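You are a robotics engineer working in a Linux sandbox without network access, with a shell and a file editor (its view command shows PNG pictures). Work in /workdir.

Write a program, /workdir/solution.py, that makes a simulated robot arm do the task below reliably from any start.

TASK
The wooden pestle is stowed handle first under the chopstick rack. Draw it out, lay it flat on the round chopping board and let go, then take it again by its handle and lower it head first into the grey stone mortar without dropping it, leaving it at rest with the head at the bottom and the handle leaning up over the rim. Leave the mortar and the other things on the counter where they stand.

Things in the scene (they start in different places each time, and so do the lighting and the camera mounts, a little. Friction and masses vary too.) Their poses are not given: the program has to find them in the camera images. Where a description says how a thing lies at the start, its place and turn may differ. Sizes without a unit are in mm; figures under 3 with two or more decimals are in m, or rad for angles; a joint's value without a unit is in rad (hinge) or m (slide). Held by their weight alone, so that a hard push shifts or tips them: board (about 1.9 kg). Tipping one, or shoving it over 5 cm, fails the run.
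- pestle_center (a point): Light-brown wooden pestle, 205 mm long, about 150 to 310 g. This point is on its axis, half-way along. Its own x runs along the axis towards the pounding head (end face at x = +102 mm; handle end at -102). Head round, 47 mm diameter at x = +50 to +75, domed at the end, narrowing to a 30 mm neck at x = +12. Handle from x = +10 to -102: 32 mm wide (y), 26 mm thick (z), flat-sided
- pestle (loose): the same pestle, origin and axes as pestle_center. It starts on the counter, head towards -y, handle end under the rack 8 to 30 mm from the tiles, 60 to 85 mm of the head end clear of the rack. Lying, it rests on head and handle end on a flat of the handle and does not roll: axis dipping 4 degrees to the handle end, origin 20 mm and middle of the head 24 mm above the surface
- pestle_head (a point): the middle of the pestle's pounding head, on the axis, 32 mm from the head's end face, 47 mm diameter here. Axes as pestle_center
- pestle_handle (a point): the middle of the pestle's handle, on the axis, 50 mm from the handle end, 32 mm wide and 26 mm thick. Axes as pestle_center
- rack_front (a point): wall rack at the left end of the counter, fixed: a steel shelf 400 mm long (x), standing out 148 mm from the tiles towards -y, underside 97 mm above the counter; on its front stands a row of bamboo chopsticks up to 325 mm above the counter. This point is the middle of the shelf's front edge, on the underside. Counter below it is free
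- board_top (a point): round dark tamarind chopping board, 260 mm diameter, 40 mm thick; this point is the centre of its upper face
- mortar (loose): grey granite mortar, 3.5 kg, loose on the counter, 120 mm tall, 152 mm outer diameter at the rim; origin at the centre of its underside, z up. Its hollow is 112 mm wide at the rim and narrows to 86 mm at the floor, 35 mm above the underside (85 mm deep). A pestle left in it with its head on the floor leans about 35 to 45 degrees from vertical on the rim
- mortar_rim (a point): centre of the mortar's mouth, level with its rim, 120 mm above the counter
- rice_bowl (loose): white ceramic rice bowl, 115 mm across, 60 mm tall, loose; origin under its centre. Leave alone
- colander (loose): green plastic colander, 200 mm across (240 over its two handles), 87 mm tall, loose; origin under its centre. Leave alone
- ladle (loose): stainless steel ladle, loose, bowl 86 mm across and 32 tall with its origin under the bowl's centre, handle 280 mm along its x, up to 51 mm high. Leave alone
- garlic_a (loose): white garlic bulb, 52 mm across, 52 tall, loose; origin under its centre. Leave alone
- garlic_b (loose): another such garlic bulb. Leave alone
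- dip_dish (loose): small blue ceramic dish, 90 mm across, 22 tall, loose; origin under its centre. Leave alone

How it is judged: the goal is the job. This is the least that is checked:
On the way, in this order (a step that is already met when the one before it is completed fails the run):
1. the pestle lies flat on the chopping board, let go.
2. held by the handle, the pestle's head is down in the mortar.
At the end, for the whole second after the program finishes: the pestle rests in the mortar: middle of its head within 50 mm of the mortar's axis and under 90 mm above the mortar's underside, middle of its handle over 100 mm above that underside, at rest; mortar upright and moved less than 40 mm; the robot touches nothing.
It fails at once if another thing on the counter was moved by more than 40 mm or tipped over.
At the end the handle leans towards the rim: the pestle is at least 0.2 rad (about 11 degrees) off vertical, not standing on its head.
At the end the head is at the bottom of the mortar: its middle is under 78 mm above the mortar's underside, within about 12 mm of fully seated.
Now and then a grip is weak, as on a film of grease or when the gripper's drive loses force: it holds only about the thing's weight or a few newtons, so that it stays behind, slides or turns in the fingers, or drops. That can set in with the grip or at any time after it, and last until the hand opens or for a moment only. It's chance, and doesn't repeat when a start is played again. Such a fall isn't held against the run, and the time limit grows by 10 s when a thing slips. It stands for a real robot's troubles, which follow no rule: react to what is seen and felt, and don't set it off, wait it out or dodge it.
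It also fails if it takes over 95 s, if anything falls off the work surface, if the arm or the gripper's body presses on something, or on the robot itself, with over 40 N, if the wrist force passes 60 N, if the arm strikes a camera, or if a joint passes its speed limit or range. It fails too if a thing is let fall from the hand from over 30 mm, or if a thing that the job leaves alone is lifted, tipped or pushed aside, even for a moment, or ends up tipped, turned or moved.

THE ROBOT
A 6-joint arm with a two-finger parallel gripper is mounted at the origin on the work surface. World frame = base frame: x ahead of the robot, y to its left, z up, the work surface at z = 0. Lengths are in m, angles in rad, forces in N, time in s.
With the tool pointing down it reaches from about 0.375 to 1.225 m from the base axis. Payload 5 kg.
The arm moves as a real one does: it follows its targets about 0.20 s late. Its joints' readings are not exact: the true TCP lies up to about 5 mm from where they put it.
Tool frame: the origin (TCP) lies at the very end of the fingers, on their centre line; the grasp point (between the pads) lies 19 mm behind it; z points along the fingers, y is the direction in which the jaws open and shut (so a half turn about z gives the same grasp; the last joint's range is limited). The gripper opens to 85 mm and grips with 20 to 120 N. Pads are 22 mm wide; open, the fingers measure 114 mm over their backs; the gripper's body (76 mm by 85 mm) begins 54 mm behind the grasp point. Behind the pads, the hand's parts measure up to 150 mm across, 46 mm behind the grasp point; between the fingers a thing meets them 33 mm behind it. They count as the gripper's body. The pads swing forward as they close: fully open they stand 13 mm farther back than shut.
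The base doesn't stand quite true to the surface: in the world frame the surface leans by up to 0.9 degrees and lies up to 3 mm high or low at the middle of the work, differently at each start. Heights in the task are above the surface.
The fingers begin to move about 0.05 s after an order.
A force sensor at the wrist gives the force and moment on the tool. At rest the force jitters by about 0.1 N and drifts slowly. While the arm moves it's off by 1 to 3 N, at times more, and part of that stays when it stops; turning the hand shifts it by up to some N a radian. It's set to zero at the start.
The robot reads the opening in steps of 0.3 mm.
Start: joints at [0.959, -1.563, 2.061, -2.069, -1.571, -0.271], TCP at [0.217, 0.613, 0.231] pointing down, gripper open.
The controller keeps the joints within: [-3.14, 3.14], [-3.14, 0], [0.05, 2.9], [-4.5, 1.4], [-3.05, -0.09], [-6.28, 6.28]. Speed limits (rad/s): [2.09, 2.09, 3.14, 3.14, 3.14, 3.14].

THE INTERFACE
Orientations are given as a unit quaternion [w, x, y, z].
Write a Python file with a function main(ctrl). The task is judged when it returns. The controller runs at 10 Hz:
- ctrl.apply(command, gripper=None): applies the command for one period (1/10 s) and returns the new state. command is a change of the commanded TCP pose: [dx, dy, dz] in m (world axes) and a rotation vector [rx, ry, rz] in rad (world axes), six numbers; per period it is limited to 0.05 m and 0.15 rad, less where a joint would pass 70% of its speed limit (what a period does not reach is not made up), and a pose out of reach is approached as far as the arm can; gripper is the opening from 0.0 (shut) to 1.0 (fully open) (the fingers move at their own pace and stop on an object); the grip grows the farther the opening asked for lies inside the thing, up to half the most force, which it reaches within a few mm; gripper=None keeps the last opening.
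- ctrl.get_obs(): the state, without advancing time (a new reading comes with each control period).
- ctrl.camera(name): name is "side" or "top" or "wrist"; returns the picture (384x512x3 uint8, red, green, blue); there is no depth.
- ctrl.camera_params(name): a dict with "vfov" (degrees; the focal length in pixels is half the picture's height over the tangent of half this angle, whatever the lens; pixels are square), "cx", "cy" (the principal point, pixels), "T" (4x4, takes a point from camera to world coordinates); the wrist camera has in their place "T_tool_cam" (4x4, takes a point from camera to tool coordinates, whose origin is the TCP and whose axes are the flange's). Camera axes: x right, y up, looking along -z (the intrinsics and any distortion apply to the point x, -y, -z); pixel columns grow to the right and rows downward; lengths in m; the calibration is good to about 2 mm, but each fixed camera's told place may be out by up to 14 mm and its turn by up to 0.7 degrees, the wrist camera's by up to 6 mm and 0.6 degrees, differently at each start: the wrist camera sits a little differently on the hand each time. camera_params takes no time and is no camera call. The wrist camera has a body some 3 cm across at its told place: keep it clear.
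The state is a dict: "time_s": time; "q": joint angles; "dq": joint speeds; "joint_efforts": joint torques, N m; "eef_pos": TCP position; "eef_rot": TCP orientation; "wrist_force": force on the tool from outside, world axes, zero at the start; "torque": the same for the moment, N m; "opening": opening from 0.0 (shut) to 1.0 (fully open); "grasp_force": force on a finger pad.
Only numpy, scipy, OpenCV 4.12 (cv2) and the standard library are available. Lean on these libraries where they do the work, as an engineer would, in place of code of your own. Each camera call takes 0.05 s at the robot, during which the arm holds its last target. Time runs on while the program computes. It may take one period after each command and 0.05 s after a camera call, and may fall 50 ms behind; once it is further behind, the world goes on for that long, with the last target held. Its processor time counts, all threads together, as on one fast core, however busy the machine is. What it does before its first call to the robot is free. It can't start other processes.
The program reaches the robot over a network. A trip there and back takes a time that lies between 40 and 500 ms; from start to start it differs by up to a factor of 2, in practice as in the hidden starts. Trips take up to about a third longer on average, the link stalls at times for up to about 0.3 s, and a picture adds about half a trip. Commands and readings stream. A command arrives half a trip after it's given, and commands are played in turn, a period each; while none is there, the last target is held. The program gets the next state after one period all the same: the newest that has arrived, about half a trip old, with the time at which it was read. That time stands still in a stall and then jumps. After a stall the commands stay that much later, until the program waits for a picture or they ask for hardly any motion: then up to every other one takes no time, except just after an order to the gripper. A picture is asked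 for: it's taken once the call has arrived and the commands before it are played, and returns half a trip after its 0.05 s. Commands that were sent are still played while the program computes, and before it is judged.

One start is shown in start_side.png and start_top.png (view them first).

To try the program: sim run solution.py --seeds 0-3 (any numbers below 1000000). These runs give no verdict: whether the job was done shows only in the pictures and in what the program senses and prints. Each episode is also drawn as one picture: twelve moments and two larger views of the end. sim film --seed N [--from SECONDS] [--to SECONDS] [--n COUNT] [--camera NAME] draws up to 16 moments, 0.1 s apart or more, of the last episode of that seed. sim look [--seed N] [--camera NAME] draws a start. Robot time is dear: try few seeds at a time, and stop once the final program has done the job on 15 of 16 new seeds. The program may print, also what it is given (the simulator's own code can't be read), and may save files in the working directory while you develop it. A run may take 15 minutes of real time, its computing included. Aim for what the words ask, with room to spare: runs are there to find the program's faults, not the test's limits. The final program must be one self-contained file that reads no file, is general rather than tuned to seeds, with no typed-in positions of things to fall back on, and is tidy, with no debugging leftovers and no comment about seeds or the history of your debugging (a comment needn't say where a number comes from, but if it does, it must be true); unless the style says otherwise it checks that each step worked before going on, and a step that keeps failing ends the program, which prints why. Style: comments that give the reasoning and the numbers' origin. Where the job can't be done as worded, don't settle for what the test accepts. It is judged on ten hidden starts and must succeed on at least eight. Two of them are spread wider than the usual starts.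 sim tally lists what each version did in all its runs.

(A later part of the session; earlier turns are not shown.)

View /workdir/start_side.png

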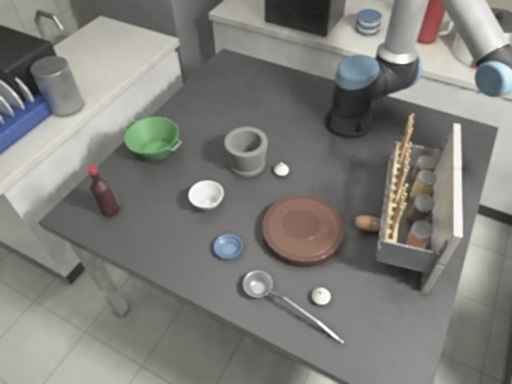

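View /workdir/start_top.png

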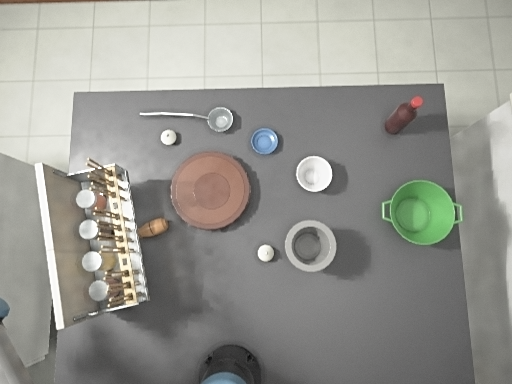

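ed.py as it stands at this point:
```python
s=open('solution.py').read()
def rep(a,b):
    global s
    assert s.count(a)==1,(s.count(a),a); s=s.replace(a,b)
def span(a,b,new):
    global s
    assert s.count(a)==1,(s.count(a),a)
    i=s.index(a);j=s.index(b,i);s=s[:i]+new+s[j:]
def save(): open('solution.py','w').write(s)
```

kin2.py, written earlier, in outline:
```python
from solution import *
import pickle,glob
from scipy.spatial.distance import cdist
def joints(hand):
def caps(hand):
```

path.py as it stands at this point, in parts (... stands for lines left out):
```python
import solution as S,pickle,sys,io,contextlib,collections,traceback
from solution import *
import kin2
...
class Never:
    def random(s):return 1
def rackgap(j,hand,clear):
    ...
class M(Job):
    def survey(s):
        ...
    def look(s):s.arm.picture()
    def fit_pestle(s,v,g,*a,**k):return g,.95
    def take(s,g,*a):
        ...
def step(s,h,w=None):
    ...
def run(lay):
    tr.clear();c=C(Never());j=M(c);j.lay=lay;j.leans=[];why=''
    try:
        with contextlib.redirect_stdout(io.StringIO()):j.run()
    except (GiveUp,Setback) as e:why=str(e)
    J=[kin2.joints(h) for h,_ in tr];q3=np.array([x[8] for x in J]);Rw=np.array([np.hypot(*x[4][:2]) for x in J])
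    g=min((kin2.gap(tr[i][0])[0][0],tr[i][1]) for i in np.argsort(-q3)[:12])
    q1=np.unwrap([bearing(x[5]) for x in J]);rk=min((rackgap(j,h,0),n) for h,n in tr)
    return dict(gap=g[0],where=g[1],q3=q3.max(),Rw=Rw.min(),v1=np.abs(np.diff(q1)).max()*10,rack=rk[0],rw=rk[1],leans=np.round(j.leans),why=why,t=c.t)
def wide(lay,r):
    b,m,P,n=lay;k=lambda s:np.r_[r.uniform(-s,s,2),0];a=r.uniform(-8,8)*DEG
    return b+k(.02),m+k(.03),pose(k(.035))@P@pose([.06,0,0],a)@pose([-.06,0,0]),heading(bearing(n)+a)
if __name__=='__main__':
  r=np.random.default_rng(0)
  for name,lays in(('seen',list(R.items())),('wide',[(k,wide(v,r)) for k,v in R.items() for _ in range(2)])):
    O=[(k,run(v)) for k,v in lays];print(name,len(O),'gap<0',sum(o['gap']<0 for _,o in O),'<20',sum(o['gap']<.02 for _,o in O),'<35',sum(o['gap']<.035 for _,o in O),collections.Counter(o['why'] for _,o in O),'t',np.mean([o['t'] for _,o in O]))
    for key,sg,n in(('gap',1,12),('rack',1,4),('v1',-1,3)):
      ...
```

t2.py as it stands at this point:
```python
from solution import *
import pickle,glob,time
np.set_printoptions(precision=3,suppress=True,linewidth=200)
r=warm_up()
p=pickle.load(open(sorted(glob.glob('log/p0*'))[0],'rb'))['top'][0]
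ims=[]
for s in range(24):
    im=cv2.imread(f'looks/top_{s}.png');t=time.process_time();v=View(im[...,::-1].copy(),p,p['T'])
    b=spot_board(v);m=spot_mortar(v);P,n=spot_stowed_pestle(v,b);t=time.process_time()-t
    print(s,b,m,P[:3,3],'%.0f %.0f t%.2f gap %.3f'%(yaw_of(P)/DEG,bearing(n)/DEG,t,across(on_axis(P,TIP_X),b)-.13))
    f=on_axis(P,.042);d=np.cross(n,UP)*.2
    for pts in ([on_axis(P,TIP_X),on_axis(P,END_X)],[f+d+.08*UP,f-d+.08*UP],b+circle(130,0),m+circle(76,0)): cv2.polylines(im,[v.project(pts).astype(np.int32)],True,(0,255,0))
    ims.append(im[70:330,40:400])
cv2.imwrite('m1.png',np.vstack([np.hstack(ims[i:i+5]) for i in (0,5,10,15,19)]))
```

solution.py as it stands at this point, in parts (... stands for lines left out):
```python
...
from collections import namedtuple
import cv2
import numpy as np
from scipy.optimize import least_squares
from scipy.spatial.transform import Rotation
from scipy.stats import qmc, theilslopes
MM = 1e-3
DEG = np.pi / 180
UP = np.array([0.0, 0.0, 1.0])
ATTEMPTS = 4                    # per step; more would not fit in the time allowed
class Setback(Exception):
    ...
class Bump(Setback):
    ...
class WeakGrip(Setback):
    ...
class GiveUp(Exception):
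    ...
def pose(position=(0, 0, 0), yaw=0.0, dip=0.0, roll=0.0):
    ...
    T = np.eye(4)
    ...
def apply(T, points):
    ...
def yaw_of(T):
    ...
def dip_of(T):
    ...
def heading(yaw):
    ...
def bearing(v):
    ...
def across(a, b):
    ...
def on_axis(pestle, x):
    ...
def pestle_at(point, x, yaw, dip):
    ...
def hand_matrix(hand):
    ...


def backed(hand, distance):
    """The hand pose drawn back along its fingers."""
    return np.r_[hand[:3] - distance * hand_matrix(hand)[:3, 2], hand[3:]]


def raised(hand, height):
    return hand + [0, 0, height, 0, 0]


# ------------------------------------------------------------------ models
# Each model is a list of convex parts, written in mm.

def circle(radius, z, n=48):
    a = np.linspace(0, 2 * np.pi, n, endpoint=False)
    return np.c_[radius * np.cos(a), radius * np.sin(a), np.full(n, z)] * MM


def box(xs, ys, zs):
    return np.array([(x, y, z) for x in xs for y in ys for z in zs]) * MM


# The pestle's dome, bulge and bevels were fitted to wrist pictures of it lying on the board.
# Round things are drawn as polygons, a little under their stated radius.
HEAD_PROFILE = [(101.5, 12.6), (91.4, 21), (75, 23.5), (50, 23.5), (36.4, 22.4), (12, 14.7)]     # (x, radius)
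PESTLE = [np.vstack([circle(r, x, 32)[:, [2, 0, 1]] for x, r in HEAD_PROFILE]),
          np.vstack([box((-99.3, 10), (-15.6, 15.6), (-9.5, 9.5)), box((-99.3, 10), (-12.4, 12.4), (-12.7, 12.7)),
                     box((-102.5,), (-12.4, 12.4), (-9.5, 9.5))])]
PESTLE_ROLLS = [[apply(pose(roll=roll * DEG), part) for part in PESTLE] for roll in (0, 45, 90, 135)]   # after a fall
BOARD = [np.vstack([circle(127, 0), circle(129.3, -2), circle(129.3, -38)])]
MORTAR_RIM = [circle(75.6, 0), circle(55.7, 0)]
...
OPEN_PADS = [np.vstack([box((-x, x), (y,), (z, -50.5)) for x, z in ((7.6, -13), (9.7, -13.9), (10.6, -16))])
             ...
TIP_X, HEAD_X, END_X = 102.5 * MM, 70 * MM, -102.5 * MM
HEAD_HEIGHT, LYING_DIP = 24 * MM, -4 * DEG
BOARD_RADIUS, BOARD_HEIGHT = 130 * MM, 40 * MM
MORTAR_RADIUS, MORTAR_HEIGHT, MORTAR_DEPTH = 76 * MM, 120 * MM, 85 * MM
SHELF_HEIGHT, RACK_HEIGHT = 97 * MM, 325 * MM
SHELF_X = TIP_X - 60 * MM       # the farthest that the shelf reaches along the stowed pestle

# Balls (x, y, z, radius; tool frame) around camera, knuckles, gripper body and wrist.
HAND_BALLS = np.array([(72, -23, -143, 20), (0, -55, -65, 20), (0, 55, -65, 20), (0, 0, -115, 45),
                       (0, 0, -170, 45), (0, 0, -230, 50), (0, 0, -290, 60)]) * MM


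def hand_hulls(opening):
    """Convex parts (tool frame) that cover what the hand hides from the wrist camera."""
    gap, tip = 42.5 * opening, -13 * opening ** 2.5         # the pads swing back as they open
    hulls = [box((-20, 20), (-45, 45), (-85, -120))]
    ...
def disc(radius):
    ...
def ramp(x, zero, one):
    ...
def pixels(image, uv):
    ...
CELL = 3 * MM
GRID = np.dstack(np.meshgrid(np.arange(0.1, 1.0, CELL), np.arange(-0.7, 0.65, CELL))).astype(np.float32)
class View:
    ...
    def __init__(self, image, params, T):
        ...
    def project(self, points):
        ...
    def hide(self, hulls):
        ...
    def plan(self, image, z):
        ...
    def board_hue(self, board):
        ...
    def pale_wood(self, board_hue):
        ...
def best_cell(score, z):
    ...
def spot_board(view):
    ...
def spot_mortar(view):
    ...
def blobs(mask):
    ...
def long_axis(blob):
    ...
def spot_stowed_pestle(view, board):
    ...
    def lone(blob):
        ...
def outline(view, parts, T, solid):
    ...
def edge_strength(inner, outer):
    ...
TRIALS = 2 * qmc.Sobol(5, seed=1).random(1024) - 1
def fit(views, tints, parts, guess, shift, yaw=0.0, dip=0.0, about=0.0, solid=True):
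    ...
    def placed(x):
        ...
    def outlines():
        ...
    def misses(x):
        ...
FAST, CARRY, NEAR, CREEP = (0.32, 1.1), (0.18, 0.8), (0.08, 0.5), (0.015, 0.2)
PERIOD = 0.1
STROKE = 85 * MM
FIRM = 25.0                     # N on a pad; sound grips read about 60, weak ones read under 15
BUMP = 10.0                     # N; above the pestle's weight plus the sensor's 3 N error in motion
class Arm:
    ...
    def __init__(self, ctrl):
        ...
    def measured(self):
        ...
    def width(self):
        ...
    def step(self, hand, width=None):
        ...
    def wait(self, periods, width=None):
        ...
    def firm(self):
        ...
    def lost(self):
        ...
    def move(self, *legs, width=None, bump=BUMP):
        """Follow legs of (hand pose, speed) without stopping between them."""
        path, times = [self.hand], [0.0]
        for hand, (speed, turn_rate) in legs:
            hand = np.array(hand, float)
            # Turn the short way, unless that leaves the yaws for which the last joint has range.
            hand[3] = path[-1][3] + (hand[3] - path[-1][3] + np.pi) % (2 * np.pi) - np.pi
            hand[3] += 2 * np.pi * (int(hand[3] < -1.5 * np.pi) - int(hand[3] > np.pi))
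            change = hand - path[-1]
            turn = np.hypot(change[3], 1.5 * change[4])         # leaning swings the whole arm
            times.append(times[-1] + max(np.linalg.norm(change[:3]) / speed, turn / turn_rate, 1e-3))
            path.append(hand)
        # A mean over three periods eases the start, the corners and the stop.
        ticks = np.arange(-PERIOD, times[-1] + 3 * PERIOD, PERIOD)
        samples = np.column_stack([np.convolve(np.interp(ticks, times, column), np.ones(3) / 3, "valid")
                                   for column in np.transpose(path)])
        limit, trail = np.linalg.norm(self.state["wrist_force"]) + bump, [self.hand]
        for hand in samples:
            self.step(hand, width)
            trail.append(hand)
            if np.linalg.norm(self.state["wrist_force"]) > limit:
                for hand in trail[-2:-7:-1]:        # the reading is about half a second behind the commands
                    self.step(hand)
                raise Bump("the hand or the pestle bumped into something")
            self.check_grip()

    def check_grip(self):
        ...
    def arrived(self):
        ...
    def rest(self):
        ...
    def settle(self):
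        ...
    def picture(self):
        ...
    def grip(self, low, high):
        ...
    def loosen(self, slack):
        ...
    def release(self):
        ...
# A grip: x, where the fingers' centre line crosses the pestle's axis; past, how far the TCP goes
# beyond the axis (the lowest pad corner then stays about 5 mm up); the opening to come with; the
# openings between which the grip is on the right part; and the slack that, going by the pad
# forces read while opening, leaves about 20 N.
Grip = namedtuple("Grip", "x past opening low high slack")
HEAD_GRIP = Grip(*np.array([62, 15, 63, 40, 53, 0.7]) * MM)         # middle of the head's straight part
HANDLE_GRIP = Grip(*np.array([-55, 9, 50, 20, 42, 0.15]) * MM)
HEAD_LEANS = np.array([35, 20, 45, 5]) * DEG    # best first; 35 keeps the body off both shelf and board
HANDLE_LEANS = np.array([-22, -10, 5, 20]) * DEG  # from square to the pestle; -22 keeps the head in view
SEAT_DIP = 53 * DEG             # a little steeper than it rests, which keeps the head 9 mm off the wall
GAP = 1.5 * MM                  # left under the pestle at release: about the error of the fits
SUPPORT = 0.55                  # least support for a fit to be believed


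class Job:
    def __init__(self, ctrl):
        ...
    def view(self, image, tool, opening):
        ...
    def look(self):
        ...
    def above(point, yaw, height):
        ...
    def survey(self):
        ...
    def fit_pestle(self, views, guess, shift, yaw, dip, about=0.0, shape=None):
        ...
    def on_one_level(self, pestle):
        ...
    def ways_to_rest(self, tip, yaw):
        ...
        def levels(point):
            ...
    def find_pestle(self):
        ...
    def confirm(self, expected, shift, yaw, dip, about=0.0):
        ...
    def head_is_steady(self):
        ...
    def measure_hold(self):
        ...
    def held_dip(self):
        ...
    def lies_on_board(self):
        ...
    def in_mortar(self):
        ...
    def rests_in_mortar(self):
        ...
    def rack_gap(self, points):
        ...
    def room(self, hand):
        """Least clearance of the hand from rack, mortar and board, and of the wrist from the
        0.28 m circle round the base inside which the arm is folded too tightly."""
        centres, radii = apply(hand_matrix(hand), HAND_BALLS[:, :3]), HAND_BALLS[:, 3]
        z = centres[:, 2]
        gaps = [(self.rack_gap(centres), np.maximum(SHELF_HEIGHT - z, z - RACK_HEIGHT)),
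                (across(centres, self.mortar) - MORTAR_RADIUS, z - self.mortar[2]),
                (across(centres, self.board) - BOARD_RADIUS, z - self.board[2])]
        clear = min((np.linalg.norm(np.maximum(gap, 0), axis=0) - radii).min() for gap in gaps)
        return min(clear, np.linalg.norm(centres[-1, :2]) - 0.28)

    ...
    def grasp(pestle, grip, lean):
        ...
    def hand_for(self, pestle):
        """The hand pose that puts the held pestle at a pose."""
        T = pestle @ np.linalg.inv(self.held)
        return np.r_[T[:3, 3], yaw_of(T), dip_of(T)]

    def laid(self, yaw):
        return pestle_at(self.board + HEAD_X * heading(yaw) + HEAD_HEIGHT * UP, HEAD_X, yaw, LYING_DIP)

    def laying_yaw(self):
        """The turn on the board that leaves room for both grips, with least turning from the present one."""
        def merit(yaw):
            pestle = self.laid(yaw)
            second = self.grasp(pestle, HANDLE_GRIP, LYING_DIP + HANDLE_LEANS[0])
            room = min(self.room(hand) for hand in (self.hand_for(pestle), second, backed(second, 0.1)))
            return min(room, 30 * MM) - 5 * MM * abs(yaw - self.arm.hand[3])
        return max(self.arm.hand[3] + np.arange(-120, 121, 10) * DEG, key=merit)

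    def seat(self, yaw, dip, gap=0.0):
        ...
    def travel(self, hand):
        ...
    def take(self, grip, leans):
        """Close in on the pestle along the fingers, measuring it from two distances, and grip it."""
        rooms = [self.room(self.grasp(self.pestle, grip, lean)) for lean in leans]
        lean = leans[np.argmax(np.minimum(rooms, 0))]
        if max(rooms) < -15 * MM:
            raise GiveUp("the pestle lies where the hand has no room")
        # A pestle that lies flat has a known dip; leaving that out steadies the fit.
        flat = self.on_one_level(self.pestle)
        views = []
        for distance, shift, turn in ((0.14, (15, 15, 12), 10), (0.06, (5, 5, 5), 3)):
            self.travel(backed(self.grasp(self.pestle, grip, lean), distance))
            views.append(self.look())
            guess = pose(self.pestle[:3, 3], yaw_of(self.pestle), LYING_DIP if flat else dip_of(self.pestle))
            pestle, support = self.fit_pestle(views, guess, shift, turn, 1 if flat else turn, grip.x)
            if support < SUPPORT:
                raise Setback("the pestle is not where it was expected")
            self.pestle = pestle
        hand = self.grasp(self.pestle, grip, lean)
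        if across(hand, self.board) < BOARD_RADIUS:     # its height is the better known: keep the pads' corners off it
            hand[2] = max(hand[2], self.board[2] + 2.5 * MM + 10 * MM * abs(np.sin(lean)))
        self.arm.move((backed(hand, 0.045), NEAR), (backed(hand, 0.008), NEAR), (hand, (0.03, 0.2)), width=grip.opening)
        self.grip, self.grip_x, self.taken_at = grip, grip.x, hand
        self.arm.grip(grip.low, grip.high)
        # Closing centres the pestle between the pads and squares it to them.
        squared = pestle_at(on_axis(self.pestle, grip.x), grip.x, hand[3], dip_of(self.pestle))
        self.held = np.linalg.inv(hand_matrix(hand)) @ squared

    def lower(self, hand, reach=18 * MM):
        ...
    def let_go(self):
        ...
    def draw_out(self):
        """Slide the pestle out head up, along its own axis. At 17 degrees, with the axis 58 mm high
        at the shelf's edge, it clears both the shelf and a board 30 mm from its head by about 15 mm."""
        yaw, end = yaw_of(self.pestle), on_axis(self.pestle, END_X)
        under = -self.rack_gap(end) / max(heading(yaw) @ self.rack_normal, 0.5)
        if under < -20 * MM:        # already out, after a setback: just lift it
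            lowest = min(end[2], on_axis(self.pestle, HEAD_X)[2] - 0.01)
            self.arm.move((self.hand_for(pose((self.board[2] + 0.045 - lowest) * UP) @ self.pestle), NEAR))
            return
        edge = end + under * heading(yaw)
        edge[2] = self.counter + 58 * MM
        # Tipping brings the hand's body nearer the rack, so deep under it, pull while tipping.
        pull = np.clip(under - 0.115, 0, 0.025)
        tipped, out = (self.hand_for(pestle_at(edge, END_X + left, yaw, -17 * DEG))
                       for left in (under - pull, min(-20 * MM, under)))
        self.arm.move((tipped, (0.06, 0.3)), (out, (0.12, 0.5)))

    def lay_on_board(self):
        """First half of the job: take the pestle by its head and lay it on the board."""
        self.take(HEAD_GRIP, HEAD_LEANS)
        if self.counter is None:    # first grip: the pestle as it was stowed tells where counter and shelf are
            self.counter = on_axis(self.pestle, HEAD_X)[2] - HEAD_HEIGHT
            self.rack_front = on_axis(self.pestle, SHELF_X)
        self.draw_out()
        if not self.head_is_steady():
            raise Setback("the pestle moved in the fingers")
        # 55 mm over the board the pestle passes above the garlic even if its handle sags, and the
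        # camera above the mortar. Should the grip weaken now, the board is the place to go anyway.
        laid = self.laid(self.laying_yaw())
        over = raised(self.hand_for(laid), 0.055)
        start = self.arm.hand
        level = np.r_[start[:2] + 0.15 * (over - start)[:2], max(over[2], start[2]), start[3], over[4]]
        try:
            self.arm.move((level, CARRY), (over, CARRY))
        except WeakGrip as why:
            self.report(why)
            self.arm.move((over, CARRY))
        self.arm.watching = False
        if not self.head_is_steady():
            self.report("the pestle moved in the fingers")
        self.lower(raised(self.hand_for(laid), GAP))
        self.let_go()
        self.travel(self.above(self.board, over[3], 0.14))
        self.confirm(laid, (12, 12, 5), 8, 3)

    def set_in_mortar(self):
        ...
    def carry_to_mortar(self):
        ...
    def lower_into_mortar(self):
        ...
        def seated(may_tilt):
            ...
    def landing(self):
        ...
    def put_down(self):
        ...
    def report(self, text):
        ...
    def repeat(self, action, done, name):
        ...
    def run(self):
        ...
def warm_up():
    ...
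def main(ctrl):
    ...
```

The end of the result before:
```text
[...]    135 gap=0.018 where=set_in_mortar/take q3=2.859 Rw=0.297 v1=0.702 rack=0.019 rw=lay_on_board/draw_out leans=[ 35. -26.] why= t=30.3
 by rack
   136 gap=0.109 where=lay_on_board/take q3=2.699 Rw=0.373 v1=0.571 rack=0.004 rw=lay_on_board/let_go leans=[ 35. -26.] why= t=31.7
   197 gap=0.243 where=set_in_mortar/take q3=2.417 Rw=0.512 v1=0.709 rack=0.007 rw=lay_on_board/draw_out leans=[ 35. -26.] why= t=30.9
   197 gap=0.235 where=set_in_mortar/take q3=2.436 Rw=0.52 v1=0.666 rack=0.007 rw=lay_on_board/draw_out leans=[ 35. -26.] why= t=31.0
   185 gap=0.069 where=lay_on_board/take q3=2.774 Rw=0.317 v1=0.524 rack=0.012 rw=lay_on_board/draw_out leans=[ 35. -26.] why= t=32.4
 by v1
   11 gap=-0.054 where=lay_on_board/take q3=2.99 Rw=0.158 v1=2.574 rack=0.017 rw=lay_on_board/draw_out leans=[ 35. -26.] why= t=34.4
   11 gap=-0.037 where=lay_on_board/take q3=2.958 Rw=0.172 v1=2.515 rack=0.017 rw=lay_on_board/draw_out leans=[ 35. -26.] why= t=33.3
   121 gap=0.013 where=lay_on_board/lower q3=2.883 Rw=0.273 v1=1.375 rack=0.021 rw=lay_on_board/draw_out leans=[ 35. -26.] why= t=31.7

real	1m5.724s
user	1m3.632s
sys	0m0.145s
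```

```bash
cd /workdir && python3 - <<'E'
from ed import *
rep('''def raised(hand, height):
    return hand + [0, 0, height, 0, 0]
''','''def raised(hand, height):
    return hand + [0, 0, height, 0, 0]


def elbow_room(hand):
    """How much further the arm can fold. Its wrist meets its shoulder at about the elbow's
    2.9 rad limit, with the two 0.15 m apart; and the first joint races if the wrist comes
    near the 0.174 m by which it is set off sideways. Lengths are fitted to joint readings."""
    fingers = hand_matrix(hand)[:3, 2]
    wrist = hand[:3] - 0.29 * fingers
    radius = np.linalg.norm(wrist[:2])
    side = heading(bearing(wrist) + np.arccos(min(0.174 / radius, 1)))
    link = np.cross(fingers, side)
    forearm_end = wrist - 0.174 * side - 0.12 * link / np.linalg.norm(link)
    return min(np.linalg.norm(forearm_end - 0.181 * UP) - 0.15, radius - 0.19)
''')
rep('''HAND_BALLS = np.array([(72, -23, -143, 20), (0, -55, -65, 20), (0, 55, -65, 20), (0, 0, -115, 45),
                       (0, 0, -170, 45), (0, 0, -230, 50), (0, 0, -290, 60)]) * MM''',
'''HAND_BALLS = np.array([(72, -23, -143, 20), (0, -55, -65, 20), (0, 55, -65, 20), (-20, 0, -80, 20),
                       (0, 0, -115, 45), (0, 0, -170, 45), (0, 0, -230, 50), (0, 0, -290, 60)]) * MM''')
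rep('''        limit, trail = np''','''        if min(map(elbow_room, samples)) < 0:
            raise GiveUp("the way would fold the arm against itself")
        limit, trail = np''')
rep('''        """Least clearance of the hand from rack, mortar and board, and of the wrist from the
        0.28 m circle round the base inside which the arm is folded too tightly."""''',
'''        """Least clearance of the hand from rack, mortar and board, and of the arm from itself. The
        latter counts half, as it shrinks faster than the others with an error in the pestle's pose."""''')
rep('''min(clear, np.linalg.norm(centres[-1, :2]) - 0.28)''','''min(clear, elbow_room(hand) / 2)''')
rep('''HEAD_LEANS = np.array([35, 20, 45, 5]) * DEG    # best first; 35 keeps the body off both shelf and board
''','''# Leans, best first. At 35 degrees the body is clear of both shelf and board; less unfolds the
# arm where the head points at the base.
HEAD_LEANS = np.array([35, 31, 27, 24, 21, 18, 45, 5]) * DEG
''')
rep('''        rooms = [self.room(self.grasp(self.pestle, grip, lean)) for lean in leans]
        lean = leans[np.argmax(np.minimum(rooms, 0))]
''','''        rooms = [min(self.room(backed(self.grasp(self.pestle, grip, lean), distance)) for distance in (0, 0.06, 0.14))
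                 for lean in leans]
        lean = leans[np.argmax(np.minimum(rooms, 15 * MM))]
''')
rep('''so deep under it, pull while tipping.
        pull = np.clip(under - 0.115, 0, 0.025)
''','''so deep under it, pull while tipping,
        # and 2 mm more for each degree that the hand leans less than it should.
        pull = np.clip(under - 0.115, 0, 0.025) + 2 * MM * max(HEAD_LEANS[0] - self.arm.hand[4], 0) / DEG
''')
rep('''(under - pull, min(-20 * MM, under)))''','''(max(under - pull, -20 * MM), -20 * MM))''')
span('''    def laying_yaw(self):''','''    def seat(''','''    def way_to_board(self, yaw):
        """Hand poses that level the held pestle and then bring it over its place on the board. At 55 mm
        over the board it passes above the garlic even if its handle sags, and the camera above the mortar."""
        start, over = self.arm.hand, raised(self.hand_for(self.laid(yaw)), 0.055)
        over[3] = yaw
        level = np.r_[start[:2] + 0.15 * (over - start)[:2], max(over[2], start[2]), start[3], over[4]]
        if min(map(elbow_room, np.linspace(level, over, 5))) < 0.04:
            # Levelling leans the hand further, so near the base gain the handle's height by rising instead.
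            level = np.r_[level[:2], level[2] + 0.04, start[3:]]
        return level, over

    def laying_yaw(self):
        """The turn on the board that leaves room for both grips, with least turning from the present one."""
        def merit(yaw):
            pestle = self.laid(yaw)
            grips = self.hand_for(pestle), self.grasp(pestle, HANDLE_GRIP, LYING_DIP + HANDLE_LEANS[0])
            hands = [backed(hand, distance) for hand in grips for distance in (0, 0.08)]
            room = min(map(self.room, [*hands, *np.linspace(*self.way_to_board(yaw), 5)[1:]]))
            return min(room, 30 * MM) - 5 * MM * abs(yaw - self.arm.hand[3])
        return max(self.arm.hand[3] + np.arange(-120, 121, 10) * DEG, key=merit)

''')
span('''        # 55 mm over the board the pestle passes''','''        try:
            self.arm.move((level''','''        yaw = self.laying_yaw()
        laid, (level, over) = self.laid(yaw), self.way_to_board(yaw)
''')
rep('''        except WeakGrip as why:
            self.report(why)
            self.arm.move((over, CARRY))''','''        except WeakGrip as why:     # the board is the place to go anyway
            self.report(why)
            self.arm.move((over, CARRY))''')
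save()
E
cat > e.py <<'E'
from solution import *
import kin2
r=np.random.default_rng(0);D=[]
for i in range(4000):
    h=np.r_[r.uniform(.28,.5),r.uniform(-.3,.3),r.uniform(0,.3),r.uniform(-np.pi,np.pi),r.uniform(-.6,.7)]
    e=elbow_room(h)
    if -.02<e<.08:D.append((e,kin2.gap(h)[0][0]))
D=np.array(D)
for lo in np.arange(-.02,.08,.01):
    m=(D[:,0]>lo)&(D[:,0]<lo+.01);print(round(lo,2),m.sum(),np.percentile(D[m,1],[0,10,50]).round(3))
E
python3 e.py; python3 path.py
```

```text
-0.02 14 [-0.091 -0.046 -0.018]
-0.01 20 [-0.039 -0.011 -0.006]
0.0 23 [-0.004 -0.002  0.006]
0.01 31 [-0.029  0.008  0.014]
0.02 37 [0.017 0.02  0.024]
0.03 35 [-0.013  0.027  0.036]
0.04 35 [0.011 0.038 0.045]
0.05 50 [0.043 0.049 0.053]
0.06 64 [0.036 0.06  0.066]
0.07 54 [0.036 0.07  0.075]
seen 125 gap<0 0 <20 1 <35 3 Counter({'': 125}) t 31.175200000000167
 by gap
   172 gap=0.017 where=lay_on_board/take q3=2.863 Rw=0.243 v1=1.138 rack=0.012 rw=lay_on_board/draw_out leans=[ 27. -26.] why= t=31.1
   1002 gap=0.026 where=lay_on_board/take q3=2.846 Rw=0.245 v1=0.848 rack=0.011 rw=lay_on_board/draw_out leans=[ 27. -26.] why= t=32.4
   11 gap=0.03 where=lay_on_board/take q3=2.838 Rw=0.25 v1=0.453 rack=0.01 rw=lay_on_board/draw_out leans=[ 27. -26.] why= t=33.0
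   130 gap=0.035 where=lay_on_board/move q3=2.825 Rw=0.239 v1=1.137 rack=0.013 rw=lay_on_board/draw_out leans=[ 31. -26.] why= t=31.2
   182 gap=0.042 where=set_in_mortar/take q3=2.816 Rw=0.31 v1=0.52 rack=0.016 rw=lay_on_board/draw_out leans=[ 31. -26.] why= t=30.2
   2 gap=0.051 where=lay_on_board/draw_out q3=2.809 Rw=0.298 v1=0.675 rack=0.019 rw=lay_on_board/draw_out leans=[ 35. -26.] why= t=31.3
   185 gap=0.053 where=lay_on_board/move q3=2.804 Rw=0.305 v1=0.534 rack=0.012 rw=lay_on_board/draw_out leans=[ 35. -26.] why= t=32.7
   10 gap=0.054 where=set_in_mortar/take q3=2.796 Rw=0.307 v1=0.797 rack=0.016 rw=lay_on_board/draw_out leans=[ 31. -26.] why= t=30.4
   121 gap=0.059 where=lay_on_board/lower q3=2.799 Rw=0.321 v1=1.164 rack=0.021 rw=lay_on_board/draw_out leans=[ 35. -14.] why= t=31.3
   5 gap=0.064 where=lay_on_board/lower q3=2.788 Rw=0.328 v1=1.135 rack=0.02 rw=lay_on_board/draw_out leans=[ 35. -26.] why= t=31.3
   135 gap=0.065 where=set_in_mortar/take q3=2.78 Rw=0.327 v1=0.465 rack=0.019 rw=lay_on_board/draw_out leans=[ 35. -14.] why= t=30.3
   162 gap=0.065 where=lay_on_board/move q3=2.781 Rw=0.323 v1=0.548 rack=0.02 rw=lay_on_board/draw_out leans=[ 35. -26.] why= t=32.6
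 by rack
   197 gap=0.231 where=set_in_mortar/take q3=2.445 Rw=0.511 v1=0.685 rack=0.007 rw=lay_on_board/draw_out leans=[ 35. -26.] why= t=30.9
   11 gap=0.03 where=lay_on_board/take q3=2.838 Rw=0.25 v1=0.453 rack=0.01 rw=lay_on_board/draw_out leans=[ 27. -26.] why= t=33.0
   1002 gap=0.026 where=lay_on_board/take q3=2.846 Rw=0.245 v1=0.848 rack=0.011 rw=lay_on_board/draw_out leans=[ 27. -26.] why= t=32.4
   172 gap=0.017 where=lay_on_board/take q3=2.863 Rw=0.243 v1=1.138 rack=0.012 rw=lay_on_board/draw_out leans=[ 27. -26.] why= t=31.1
 by v1
   121 gap=0.059 where=lay_on_board/lower q3=2.799 Rw=0.321 v1=1.164 rack=0.021 rw=lay_on_board/draw_out leans=[ 35. -14.] why= t=31.3
   172 gap=0.017 where=lay_on_board/take q3=2.863 Rw=0.243 v1=1.138 rack=0.012 rw=lay_on_board/draw_out leans=[ 27. -26.] why= t=31.1
   130 gap=0.035 where=lay_on_board/move q3=2.825 Rw=0.239 v1=1.137 rack=0.013 rw=lay_on_board/draw_out leans=[ 31. -26.] why= t=31.2
wide 250 gap<0 0 <20 2 <35 6 Counter({'': 250}) t 31.22720000000017
 by gap
   1002 gap=0.012 where=lay_on_board/take q3=2.871 Rw=0.235 v1=0.554 rack=0.011 rw=lay_on_board/draw_out leans=[ 27. -26.] why= t=33.1
   11 gap=0.02 where=lay_on_board/take q3=2.856 Rw=0.239 v1=0.572 rack=0.01 rw=lay_on_board/draw_out leans=[ 27. -26.] why= t=33.2
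   172 gap=0.022 where=lay_on_board/take q3=2.853 Rw=0.246 v1=1.156 rack=0.012 rw=lay_on_board/draw_out leans=[ 27. -26.] why= t=31.2
   11 gap=0.023 where=lay_on_board/take q3=2.85 Rw=0.238 v1=0.544 rack=0.007 rw=lay_on_board/take leans=[ 24. -26.] why= t=33.5
   172 gap=0.03 where=lay_on_board/take q3=2.838 Rw=0.245 v1=1.093 rack=0.012 rw=lay_on_board/draw_out leans=[ 27. -26.] why= t=31.1
   130 gap=0.032 where=lay_on_board/take q3=2.835 Rw=0.272 v1=1.011 rack=0.014 rw=lay_on_board/draw_out leans=[ 35. -26.] why= t=31.3
   1002 gap=0.038 where=lay_on_board/take q3=2.825 Rw=0.264 v1=0.694 rack=0.011 rw=lay_on_board/draw_out leans=[ 27. -26.] why= t=31.0
   179 gap=0.039 where=set_in_mortar/take q3=2.822 Rw=0.311 v1=0.774 rack=0.016 rw=lay_on_board/draw_out leans=[ 31. -26.] why= t=31.8
   5 gap=0.04 where=set_in_mortar/take q3=2.821 Rw=0.299 v1=0.366 rack=0.02 rw=lay_on_board/draw_out leans=[ 35. -26.] why= t=30.4
   101 gap=0.041 where=set_in_mortar/take q3=2.819 Rw=0.313 v1=0.604 rack=0.018 rw=lay_on_board/draw_out leans=[ 35. -26.] why= t=30.4
   135 gap=0.043 where=lay_on_board/lower q3=2.816 Rw=0.308 v1=0.809 rack=0.015 rw=lay_on_board/draw_out leans=[ 31. -26.] why= t=34.5
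   130 gap=0.046 where=lay_on_board/take q3=2.812 Rw=0.278 v1=1.1 rack=0.014 rw=lay_on_board/draw_out leans=[ 35. -26.] why= t=31.1
 by rack
   136 gap=0.109 where=lay_on_board/take q3=2.699 Rw=0.373 v1=0.571 rack=0.004 rw=lay_on_board/let_go leans=[ 35. -26.] why= t=31.7
   197 gap=0.243 where=set_in_mortar/take q3=2.417 Rw=0.512 v1=0.709 rack=0.007 rw=lay_on_board/draw_out leans=[ 35. -26.] why= t=30.9
   197 gap=0.235 where=set_in_mortar/take q3=2.436 Rw=0.52 v1=0.666 rack=0.007 rw=lay_on_board/draw_out leans=[ 35. -26.] why= t=31.0
   11 gap=0.023 where=lay_on_board/take q3=2.85 Rw=0.238 v1=0.544 rack=0.007 rw=lay_on_board/take leans=[ 24. -26.] why= t=33.5
 by v1
   4 gap=0.056 where=lay_on_board/lower q3=2.803 Rw=0.32 v1=1.167 rack=0.019 rw=lay_on_board/draw_out leans=[ 35. -26.] why= t=31.7
   172 gap=0.022 where=lay_on_board/take q3=2.853 Rw=0.246 v1=1.156 rack=0.012 rw=lay_on_board/draw_out leans=[ 27. -26.] why= t=31.2
   10 gap=0.068 where=lay_on_board/lower q3=2.776 Rw=0.332 v1=1.154 rack=0.008 rw=lay_on_board/take leans=[ 24. -26.] why= t=31.2
```

```bash
cd /workdir && python3 - <<'E'
from ed import *
rep('''        """Least clearance of the hand from rack, mortar and board, and of the arm from itself. The
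        latter counts half, as it shrinks faster than the others with an error in the pestle's pose."""''',
'''        """Least clearance of the hand from rack, mortar and board, and of the arm from itself. The last
        is marked down: the links' thickness is an estimate, and the wrist sensor would feel nothing."""''')
rep('''elbow_room(hand) / 2)''','''(elbow_room(hand) - 10 * MM) / 2)''')
save()
s=open('path.py').read()
s=s.replace("    return dict(gap","""    def env(h):
        A,B,_=kin2.caps(h);s_,e,p3,p4,w,n,u,z,_,_=kin2.joints(h);B['fore']=(e+.039*n,p3+.039*n,.045);B.pop('hand');o=[]
        for nm,(a,b,r) in {**A,**B}.items():
            p=np.linspace(a,b,12);d=p-j.front0;f=d@j.rack_normal;l=d@np.cross(j.rack_normal,UP)
            o.append((np.linalg.norm(np.maximum([f,-f-.2,abs(l)-.28,p[:,2]-.36],0),axis=0).min()-r,'rack-'+nm))
            o.append((np.linalg.norm(np.maximum([across(p,j.mortar)-.076,p[:,2]-.12],0),axis=0).min()-r,'mortar-'+nm))
            if nm in B:o.append((p[:,2].min()-r-.087,'low-'+nm))
        return min(o)
    ev=min((*env(h),n) for h,n in tr[::3])
    return dict(env=ev[0],ew=ev[1:],gap""").replace("('gap',1,12),('rack',1,4),('v1',-1,3)","('gap',1,6),('rack',1,4),('env',1,8)")
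open('path.py','w').write(s)
E
python3 path.py; python3 mock.py
```

```text
seen 125 gap<0 0 <20 0 <35 3 Counter({'': 125}) t 31.16880000000017
 by gap
   1002 env=0.03 ew=('low-w3', 'lay_on_board/take') gap=0.026 where=lay_on_board/take q3=2.846 Rw=0.252 v1=0.789 rack=0.011 rw=lay_on_board/draw_out leans=[ 27. -26.] why= t=31.2
   11 env=0.029 ew=('low-w3', 'lay_on_board/take') gap=0.03 where=lay_on_board/take q3=2.838 Rw=0.25 v1=0.453 rack=0.01 rw=lay_on_board/draw_out leans=[ 27. -26.] why= t=33.0
   172 env=0.033 ew=('low-w3', 'lay_on_board/take') gap=0.03 where=lay_on_board/take q3=2.839 Rw=0.249 v1=1.105 rack=0.009 rw=lay_on_board/take leans=[ 24. -26.] why= t=30.7
   130 env=0.025 ew=('low-w3', 'lay_on_board/take') gap=0.036 where=lay_on_board/move q3=2.824 Rw=0.244 v1=1.104 rack=0.013 rw=lay_on_board/draw_out leans=[ 31. -26.] why= t=31.1
   2 env=0.018 ew=('low-w3', 'lay_on_board/take') gap=0.051 where=lay_on_board/draw_out q3=2.809 Rw=0.298 v1=0.675 rack=0.019 rw=lay_on_board/draw_out leans=[ 35. -26.] why= t=31.3
   185 env=0.018 ew=('low-w3', 'lay_on_board/take') gap=0.056 where=lay_on_board/take q3=2.794 Rw=0.307 v1=0.534 rack=0.012 rw=lay_on_board/draw_out leans=[ 35. -26.] why= t=32.6
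 by rack
   197 env=0.018 ew=('low-w3', 'lay_on_board/take') gap=0.231 where=set_in_mortar/take q3=2.445 Rw=0.511 v1=0.685 rack=0.007 rw=lay_on_board/draw_out leans=[ 35. -26.] why= t=30.9
   172 env=0.033 ew=('low-w3', 'lay_on_board/take') gap=0.03 where=lay_on_board/take q3=2.839 Rw=0.249 v1=1.105 rack=0.009 rw=lay_on_board/take leans=[ 24. -26.] why= t=30.7
   11 env=0.029 ew=('low-w3', 'lay_on_board/take') gap=0.03 where=lay_on_board/take q3=2.838 Rw=0.25 v1=0.453 rack=0.01 rw=lay_on_board/draw_out leans=[ 27. -26.] why= t=33.0
   1002 env=0.03 ew=('low-w3', 'lay_on_board/take') gap=0.026 where=lay_on_board/take q3=2.846 Rw=0.252 v1=0.789 rack=0.011 rw=lay_on_board/draw_out leans=[ 27. -26.] why= t=31.2
 by env
   19 env=-0.065 ew=('rack-sh2', 'lay_on_board/draw_out') gap=0.132 where=lay_on_board/lower q3=2.663 Rw=0.387 v1=0.984 rack=0.02 rw=lay_on_board/draw_out leans=[ 35. -26.] why= t=30.5
   117 env=-0.059 ew=('rack-sh2', 'survey/move') gap=0.202 where=set_in_mortar/take q3=2.513 Rw=0.411 v1=0.771 rack=0.02 rw=lay_on_board/draw_out leans=[ 35. -26.] why= t=31.7
   171 env=-0.04 ew=('rack-sh2', 'set_in_mortar/carry_to_mortar') gap=0.134 where=lay_on_board/take q3=2.65 Rw=0.421 v1=0.723 rack=0.02 rw=lay_on_board/draw_out leans=[ 35. -26.] why= t=31.1
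   177 env=-0.036 ew=('rack-sh2', 'set_in_mortar/carry_to_mortar') gap=0.214 where=lay_on_board/take q3=2.484 Rw=0.506 v1=0.516 rack=0.02 rw=lay_on_board/draw_out leans=[ 35. -26.] why= t=31.3
   113 env=-0.019 ew=('rack-sh2', 'set_in_mortar/travel') gap=0.193 where=lay_on_board/take q3=2.527 Rw=0.495 v1=0.588 rack=0.021 rw=lay_on_board/draw_out leans=[ 35. -26.] why= t=30.3
   16 env=-0.018 ew=('rack-sh2', 'set_in_mortar/travel') gap=0.189 where=set_in_mortar/take q3=2.543 Rw=0.455 v1=0.525 rack=0.02 rw=lay_on_board/draw_out leans=[ 35. -26.] why= t=29.8
   193 env=-0.016 ew=('rack-sh2', 'lay_on_board/move') gap=0.151 where=set_in_mortar/take q3=2.62 Rw=0.428 v1=0.584 rack=0.021 rw=lay_on_board/draw_out leans=[ 35. -26.] why= t=30.7
   118 env=-0.009 ew=('rack-sh2', 'set_in_mortar/carry_to_mortar') gap=0.179 where=lay_on_board/take q3=2.558 Rw=0.478 v1=0.567 rack=0.02 rw=lay_on_board/draw_out leans=[ 35. -26.] why= t=31.1
wide 250 gap<0 0 <20 0 <35 3 Counter({'': 250}) t 31.225600000000178
 by gap
   11 env=0.034 ew=('low-w3', 'lay_on_board/take') gap=0.023 where=lay_on_board/take q3=2.85 Rw=0.238 v1=0.544 rack=0.007 rw=lay_on_board/take leans=[ 24. -26.] why= t=33.5
   1002 env=0.033 ew=('low-w3', 'lay_on_board/take') gap=0.03 where=lay_on_board/take q3=2.839 Rw=0.248 v1=0.503 rack=0.008 rw=lay_on_board/take leans=[ 24. -26.] why= t=33.4
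   172 env=0.029 ew=('low-w3', 'lay_on_board/take') gap=0.03 where=lay_on_board/take q3=2.838 Rw=0.245 v1=1.093 rack=0.012 rw=lay_on_board/draw_out leans=[ 27. -26.] why= t=31.1
   172 env=0.032 ew=('rack-upper', 'lay_on_board/move') gap=0.035 where=lay_on_board/take q3=2.83 Rw=0.249 v1=1.214 rack=0.009 rw=lay_on_board/take leans=[ 24. -26.] why= t=31.0
   1002 env=0.029 ew=('low-w3', 'lay_on_board/take') gap=0.038 where=lay_on_board/take q3=2.825 Rw=0.264 v1=0.694 rack=0.011 rw=lay_on_board/draw_out leans=[ 27. -26.] why= t=31.0
   179 env=0.005 ew=('rack-sh2', 'lay_on_board/move') gap=0.039 where=set_in_mortar/take q3=2.822 Rw=0.311 v1=0.774 rack=0.016 rw=lay_on_board/draw_out leans=[ 31. -26.] why= t=31.8
 by rack
   136 env=0.018 ew=('low-w3', 'lay_on_board/take') gap=0.109 where=lay_on_board/take q3=2.699 Rw=0.373 v1=0.571 rack=0.004 rw=lay_on_board/let_go leans=[ 35. -26.] why= t=31.7
   197 env=0.019 ew=('low-w3', 'lay_on_board/take') gap=0.243 where=set_in_mortar/take q3=2.417 Rw=0.512 v1=0.709 rack=0.007 rw=lay_on_board/draw_out leans=[ 35. -26.] why= t=30.9
   197 env=0.018 ew=('low-w3', 'lay_on_board/take') gap=0.235 where=set_in_mortar/take q3=2.436 Rw=0.52 v1=0.666 rack=0.007 rw=lay_on_board/draw_out leans=[ 35. -26.] why= t=31.0
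   11 env=0.034 ew=('low-w3', 'lay_on_board/take') gap=0.023 where=lay_on_board/take q3=2.85 Rw=0.238 v1=0.544 rack=0.007 rw=lay_on_board/take leans=[ 24. -26.] why= t=33.5
 by env
   177 env=-0.075 ew=('rack-sh2', 'set_in_mortar/travel') gap=0.223 where=lay_on_board/draw_out q3=2.464 Rw=0.508 v1=0.521 rack=0.02 rw=lay_on_board/draw_out leans=[ 35. -26.] why= t=31.0
   117 env=-0.06 ew=('rack-sh2', 'set_in_mortar/carry_to_mortar') gap=0.17 where=set_in_mortar/take q3=2.584 Rw=0.404 v1=0.781 rack=0.02 rw=lay_on_board/draw_out leans=[ 35. -26.] why= t=31.5
   19 env=-0.056 ew=('rack-sh2', 'lay_on_board/move') gap=0.144 where=lay_on_board/lower q3=2.637 Rw=0.4 v1=0.951 rack=0.02 rw=lay_on_board/draw_out leans=[ 35. -26.] why= t=30.7
   193 env=-0.053 ew=('rack-sh2', 'survey/move') gap=0.087 where=set_in_mortar/take q3=2.737 Rw=0.335 v1=0.516 rack=0.021 rw=lay_on_board/draw_out leans=[ 35. -26.] why= t=30.5
   193 env=-0.05 ew=('rack-sh2', 'lay_on_board/travel') gap=0.18 where=lay_on_board/take q3=2.556 Rw=0.476 v1=0.598 rack=0.021 rw=lay_on_board/draw_out leans=[ 35. -26.] why= t=30.8
   19 env=-0.049 ew=('rack-sh2', 'set_in_mortar/carry_to_mortar') gap=0.113 where=lay_on_board/take q3=2.693 Rw=0.388 v1=0.97 rack=0.02 rw=lay_on_board/draw_out leans=[ 35. -26.] why= t=30.6
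   171 env=-0.041 ew=('rack-sh2', 'set_in_mortar/carry_to_mortar') gap=0.156 where=lay_on_board/take q3=2.604 Rw=0.427 v1=0.722 rack=0.02 rw=lay_on_board/draw_out leans=[ 35. -26.] why= t=31.3
   16 env=-0.038 ew=('rack-w2', 'set_in_mortar/take') gap=0.177 where=set_in_mortar/take q3=2.569 Rw=0.437 v1=0.511 rack=0.02 rw=lay_on_board/draw_out leans=[ 35. -26.] why= t=29.6
Counter({'ok': 277, "GiveUp('after 4 attempts the pestle is not flat on the board')": 13, "GiveUp('there is no safe place for the pestle, which is still in the hand')": 6, "GiveUp('the pestle lies where the hand has no room')": 3, "GiveUp('after 4 attempts the pestle is not resting in the mortar')": 1})
```

```bash
cd /workdir && python3 - <<'E'
from ed import *
span('def elbow_room(hand):','''

# ------------------------------------------------------------------ models''','''def wrist_joints(hand):
    """Centres of the arm's last, last but one and last but two joints. The lengths, like the
    shoulder's height below, are fitted to joint readings; 0.174 m is the wrist's sideways offset."""
    fingers = hand_matrix(hand)[:3, 2]
    last = hand[:3] - 0.29 * fingers
    side = heading(bearing(last) + np.arccos(min(0.174 / np.linalg.norm(last[:2]), 1)))
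    link = np.cross(fingers, side)
    middle = last - 0.12 * link / np.linalg.norm(link)
    return last, middle, middle - 0.174 * side


def elbow_room(hand):
    """How much further the arm can fold. The wrist meets the shoulder at about the elbow's 2.9 rad
    limit, with the two 0.15 m apart; and the base joint races as the wrist nears its sideways offset."""
    last, _, first = wrist_joints(hand)
    return min(np.linalg.norm(first - 0.181 * UP) - 0.15, np.linalg.norm(last[:2]) - 0.19)
''')
rep('''        centres, radii = apply(hand_matrix(hand), HAND_BALLS[:, :3]), HAND_BALLS[:, 3]
''','''        centres = np.vstack([apply(hand_matrix(hand), HAND_BALLS[:, :3]), wrist_joints(hand)[1]])
        radii = np.r_[HAND_BALLS[:, 3], 70 * MM]
''')
rep("Least clearance of the hand from rack","Least clearance of hand and wrist from rack")
save()
s=open('path.py').read()
s=s.replace("            o.append((np.linalg.norm(np.maximum([f,","            if nm in B:o.append((np.linalg.norm(np.maximum([f,")
open('path.py','w').write(s)
E
python3 path.py | cut -c1-220; python3 -c "
import cv2,numpy as np
cv2.imwrite('m1.png',np.vstack([np.hstack([cv2.imread(f'looks/top_{s}.png') for s in r]) for r in((19,117),(171,177))]))"
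```

View /workdir/m1.png

```text
seen 125 gap<0 0 <20 1 <35 4 Counter({'': 125}) t 31.228800000000174
 by gap
   121 env=0.018 ew=('low-w3', 'lay_on_board/take') gap=0.02 where=lay_on_board/lower q3=2.87 Rw=0.28 v1=1.351 rack=0.021 rw=lay_on_board/draw_out leans=[ 35. -14.] why= t=31.7
   1002 env=0.03 ew=('low-w3', 'lay_on_board/take') gap=0.026 where=lay_on_board/take q3=2.846 Rw=0.252 v1=0.789 rack=0.011 rw=lay_on_board/draw_out leans=[ 27. -26.] why= t=31.2
   11 env=0.029 ew=('low-w3', 'lay_on_board/take') gap=0.03 where=lay_on_board/take q3=2.838 Rw=0.25 v1=0.453 rack=0.01 rw=lay_on_board/draw_out leans=[ 27. -26.] why= t=33.0
   172 env=0.033 ew=('low-w3', 'lay_on_board/take') gap=0.03 where=lay_on_board/take q3=2.839 Rw=0.249 v1=1.105 rack=0.009 rw=lay_on_board/take leans=[ 24. -26.] why= t=30.7
   130 env=0.025 ew=('low-w3', 'lay_on_board/take') gap=0.036 where=lay_on_board/move q3=2.824 Rw=0.244 v1=1.104 rack=0.013 rw=lay_on_board/draw_out leans=[ 31. -26.] why= t=31.1
   182 env=0.024 ew=('low-w3', 'lay_on_board/take') gap=0.042 where=set_in_mortar/take q3=2.816 Rw=0.31 v1=0.52 rack=0.016 rw=lay_on_board/draw_out leans=[ 31. -26.] why= t=30.2
 by rack
   197 env=0.018 ew=('low-w3', 'lay_on_board/take') gap=0.231 where=set_in_mortar/take q3=2.445 Rw=0.511 v1=0.685 rack=0.007 rw=lay_on_board/draw_out leans=[ 35. -26.] why= t=30.9
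   172 env=0.033 ew=('low-w3', 'lay_on_board/take') gap=0.03 where=lay_on_board/take q3=2.839 Rw=0.249 v1=1.105 rack=0.009 rw=lay_on_board/take leans=[ 24. -26.] why= t=30.7
   11 env=0.029 ew=('low-w3', 'lay_on_board/take') gap=0.03 where=lay_on_board/take q3=2.838 Rw=0.25 v1=0.453 rack=0.01 rw=lay_on_board/draw_out leans=[ 27. -26.] why= t=33.0
   1002 env=0.03 ew=('low-w3', 'lay_on_board/take') gap=0.026 where=lay_on_board/take q3=2.846 Rw=0.252 v1=0.789 rack=0.011 rw=lay_on_board/draw_out leans=[ 27. -26.] why= t=31.2
 by env
   186 env=0.018 ew=('low-w3', 'lay_on_board/take') gap=0.138 where=lay_on_board/move q3=2.645 Rw=0.392 v1=0.87 rack=0.02 rw=lay_on_board/draw_out leans=[ 35. -26.] why= t=31.3
   140 env=0.018 ew=('low-w3', 'lay_on_board/take') gap=0.192 where=lay_on_board/move q3=2.531 Rw=0.468 v1=0.729 rack=0.021 rw=lay_on_board/draw_out leans=[ 35. -26.] why= t=30.8
   104 env=0.018 ew=('low-w3', 'lay_on_board/take') gap=0.188 where=lay_on_board/lower q3=2.538 Rw=0.478 v1=0.736 rack=0.02 rw=lay_on_board/draw_out leans=[ 35. -26.] why= t=31.1
   151 env=0.018 ew=('low-w3', 'lay_on_board/take') gap=0.244 where=lay_on_board/take q3=2.417 Rw=0.396 v1=0.747 rack=0.013 rw=lay_on_board/draw_out leans=[ 35. -26.] why= t=30.8
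   184 env=0.018 ew=('low-w3', 'lay_on_board/take') gap=0.139 where=lay_on_board/take q3=2.638 Rw=0.426 v1=0.788 rack=0.02 rw=lay_on_board/draw_out leans=[ 35. -26.] why= t=30.7
   174 env=0.018 ew=('low-w3', 'lay_on_board/take') gap=0.218 where=lay_on_board/take q3=2.473 Rw=0.386 v1=0.79 rack=0.017 rw=lay_on_board/draw_out leans=[ 35. -26.] why= t=32.2
   170 env=0.018 ew=('low-w3', 'lay_on_board/take') gap=0.099 where=lay_on_board/take q3=2.722 Rw=0.343 v1=0.796 rack=0.015 rw=lay_on_board/draw_out leans=[ 35. -26.] why= t=31.6
   153 env=0.018 ew=('low-w3', 'lay_on_board/take') gap=0.227 where=survey/move q3=2.461 Rw=0.349 v1=0.881 rack=0.02 rw=lay_on_board/draw_out leans=[ 35. -26.] why= t=31.5
wide 250 gap<0 0 <20 1 <35 5 Counter({'': 250}) t 31.30280000000018
 by gap
   5 env=0.018 ew=('low-w3', 'lay_on_board/take') gap=0.017 where=lay_on_board/lower q3=2.876 Rw=0.277 v1=1.365 rack=0.02 rw=lay_on_board/draw_out leans=[ 35. -14.] why= t=31.6
   11 env=0.034 ew=('low-w3', 'lay_on_board/take') gap=0.023 where=lay_on_board/take q3=2.85 Rw=0.238 v1=0.544 rack=0.007 rw=lay_on_board/take leans=[ 24. -26.] why= t=33.5
   1002 env=0.033 ew=('low-w3', 'lay_on_board/take') gap=0.03 where=lay_on_board/take q3=2.839 Rw=0.248 v1=0.503 rack=0.008 rw=lay_on_board/take leans=[ 24. -26.] why= t=33.4
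   172 env=0.029 ew=('low-w3', 'lay_on_board/take') gap=0.03 where=lay_on_board/take q3=2.838 Rw=0.245 v1=1.093 rack=0.012 rw=lay_on_board/draw_out leans=[ 27. -26.] why= t=31.1
   121 env=0.019 ew=('low-w3', 'lay_on_board/take') gap=0.032 where=lay_on_board/lower q3=2.846 Rw=0.296 v1=1.263 rack=0.021 rw=lay_on_board/draw_out leans=[ 35. -26.] why= t=31.7
   172 env=0.033 ew=('low-w3', 'lay_on_board/take') gap=0.035 where=lay_on_board/take q3=2.83 Rw=0.249 v1=1.214 rack=0.009 rw=lay_on_board/take leans=[ 24. -26.] why= t=31.0
 by rack
   136 env=0.018 ew=('low-w3', 'lay_on_board/take') gap=0.109 where=lay_on_board/take q3=2.699 Rw=0.373 v1=0.571 rack=0.004 rw=lay_on_board/let_go leans=[ 35. -26.] why= t=31.7
   197 env=0.019 ew=('low-w3', 'lay_on_board/take') gap=0.243 where=set_in_mortar/take q3=2.417 Rw=0.512 v1=0.709 rack=0.007 rw=lay_on_board/draw_out leans=[ 35. -26.] why= t=30.9
   197 env=0.018 ew=('low-w3', 'lay_on_board/take') gap=0.235 where=set_in_mortar/take q3=2.436 Rw=0.52 v1=0.666 rack=0.007 rw=lay_on_board/draw_out leans=[ 35. -26.] why= t=31.0
   11 env=0.034 ew=('low-w3', 'lay_on_board/take') gap=0.023 where=lay_on_board/take q3=2.85 Rw=0.238 v1=0.544 rack=0.007 rw=lay_on_board/take leans=[ 24. -26.] why= t=33.5
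 by env
   170 env=0.018 ew=('low-w3', 'lay_on_board/take') gap=0.096 where=lay_on_board/move q3=2.73 Rw=0.342 v1=0.801 rack=0.015 rw=lay_on_board/draw_out leans=[ 35. -26.] why= t=32.0
   190 env=0.018 ew=('low-w3', 'lay_on_board/take') gap=0.158 where=set_in_mortar/take q3=2.604 Rw=0.445 v1=0.691 rack=0.021 rw=lay_on_board/draw_out leans=[ 35. -26.] why= t=29.8
   18 env=0.018 ew=('low-w3', 'lay_on_board/take') gap=0.171 where=lay_on_board/move q3=2.575 Rw=0.439 v1=0.603 rack=0.02 rw=lay_on_board/draw_out leans=[ 35. -26.] why= t=32.3
   14 env=0.018 ew=('low-w3', 'lay_on_board/take') gap=0.284 where=lay_on_board/take q3=2.323 Rw=0.589 v1=0.488 rack=0.02 rw=lay_on_board/draw_out leans=[ 35. -26.] why= t=30.4
   131 env=0.018 ew=('low-w3', 'lay_on_board/take') gap=0.145 where=set_in_mortar/take q3=2.633 Rw=0.39 v1=0.527 rack=0.019 rw=lay_on_board/draw_out leans=[ 35. -26.] why= t=31.0
   198 env=0.018 ew=('low-w3', 'lay_on_board/take') gap=0.172 where=lay_on_board/take q3=2.573 Rw=0.439 v1=0.653 rack=0.021 rw=lay_on_board/draw_out leans=[ 35. -26.] why= t=31.6
   161 env=0.018 ew=('low-w3', 'lay_on_board/take') gap=0.173 where=lay_on_board/take q3=2.57 Rw=0.384 v1=0.812 rack=0.02 rw=lay_on_board/draw_out leans=[ 35. -26.] why= t=32.1
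   23 env=0.018 ew=('low-w3', 'lay_on_board/take') gap=0.105 where=lay_on_board/move q3=2.711 Rw=0.355 v1=0.797 rack=0.019 rw=lay_on_board/draw_out leans=[ 35. -26.] why= t=33.2
```

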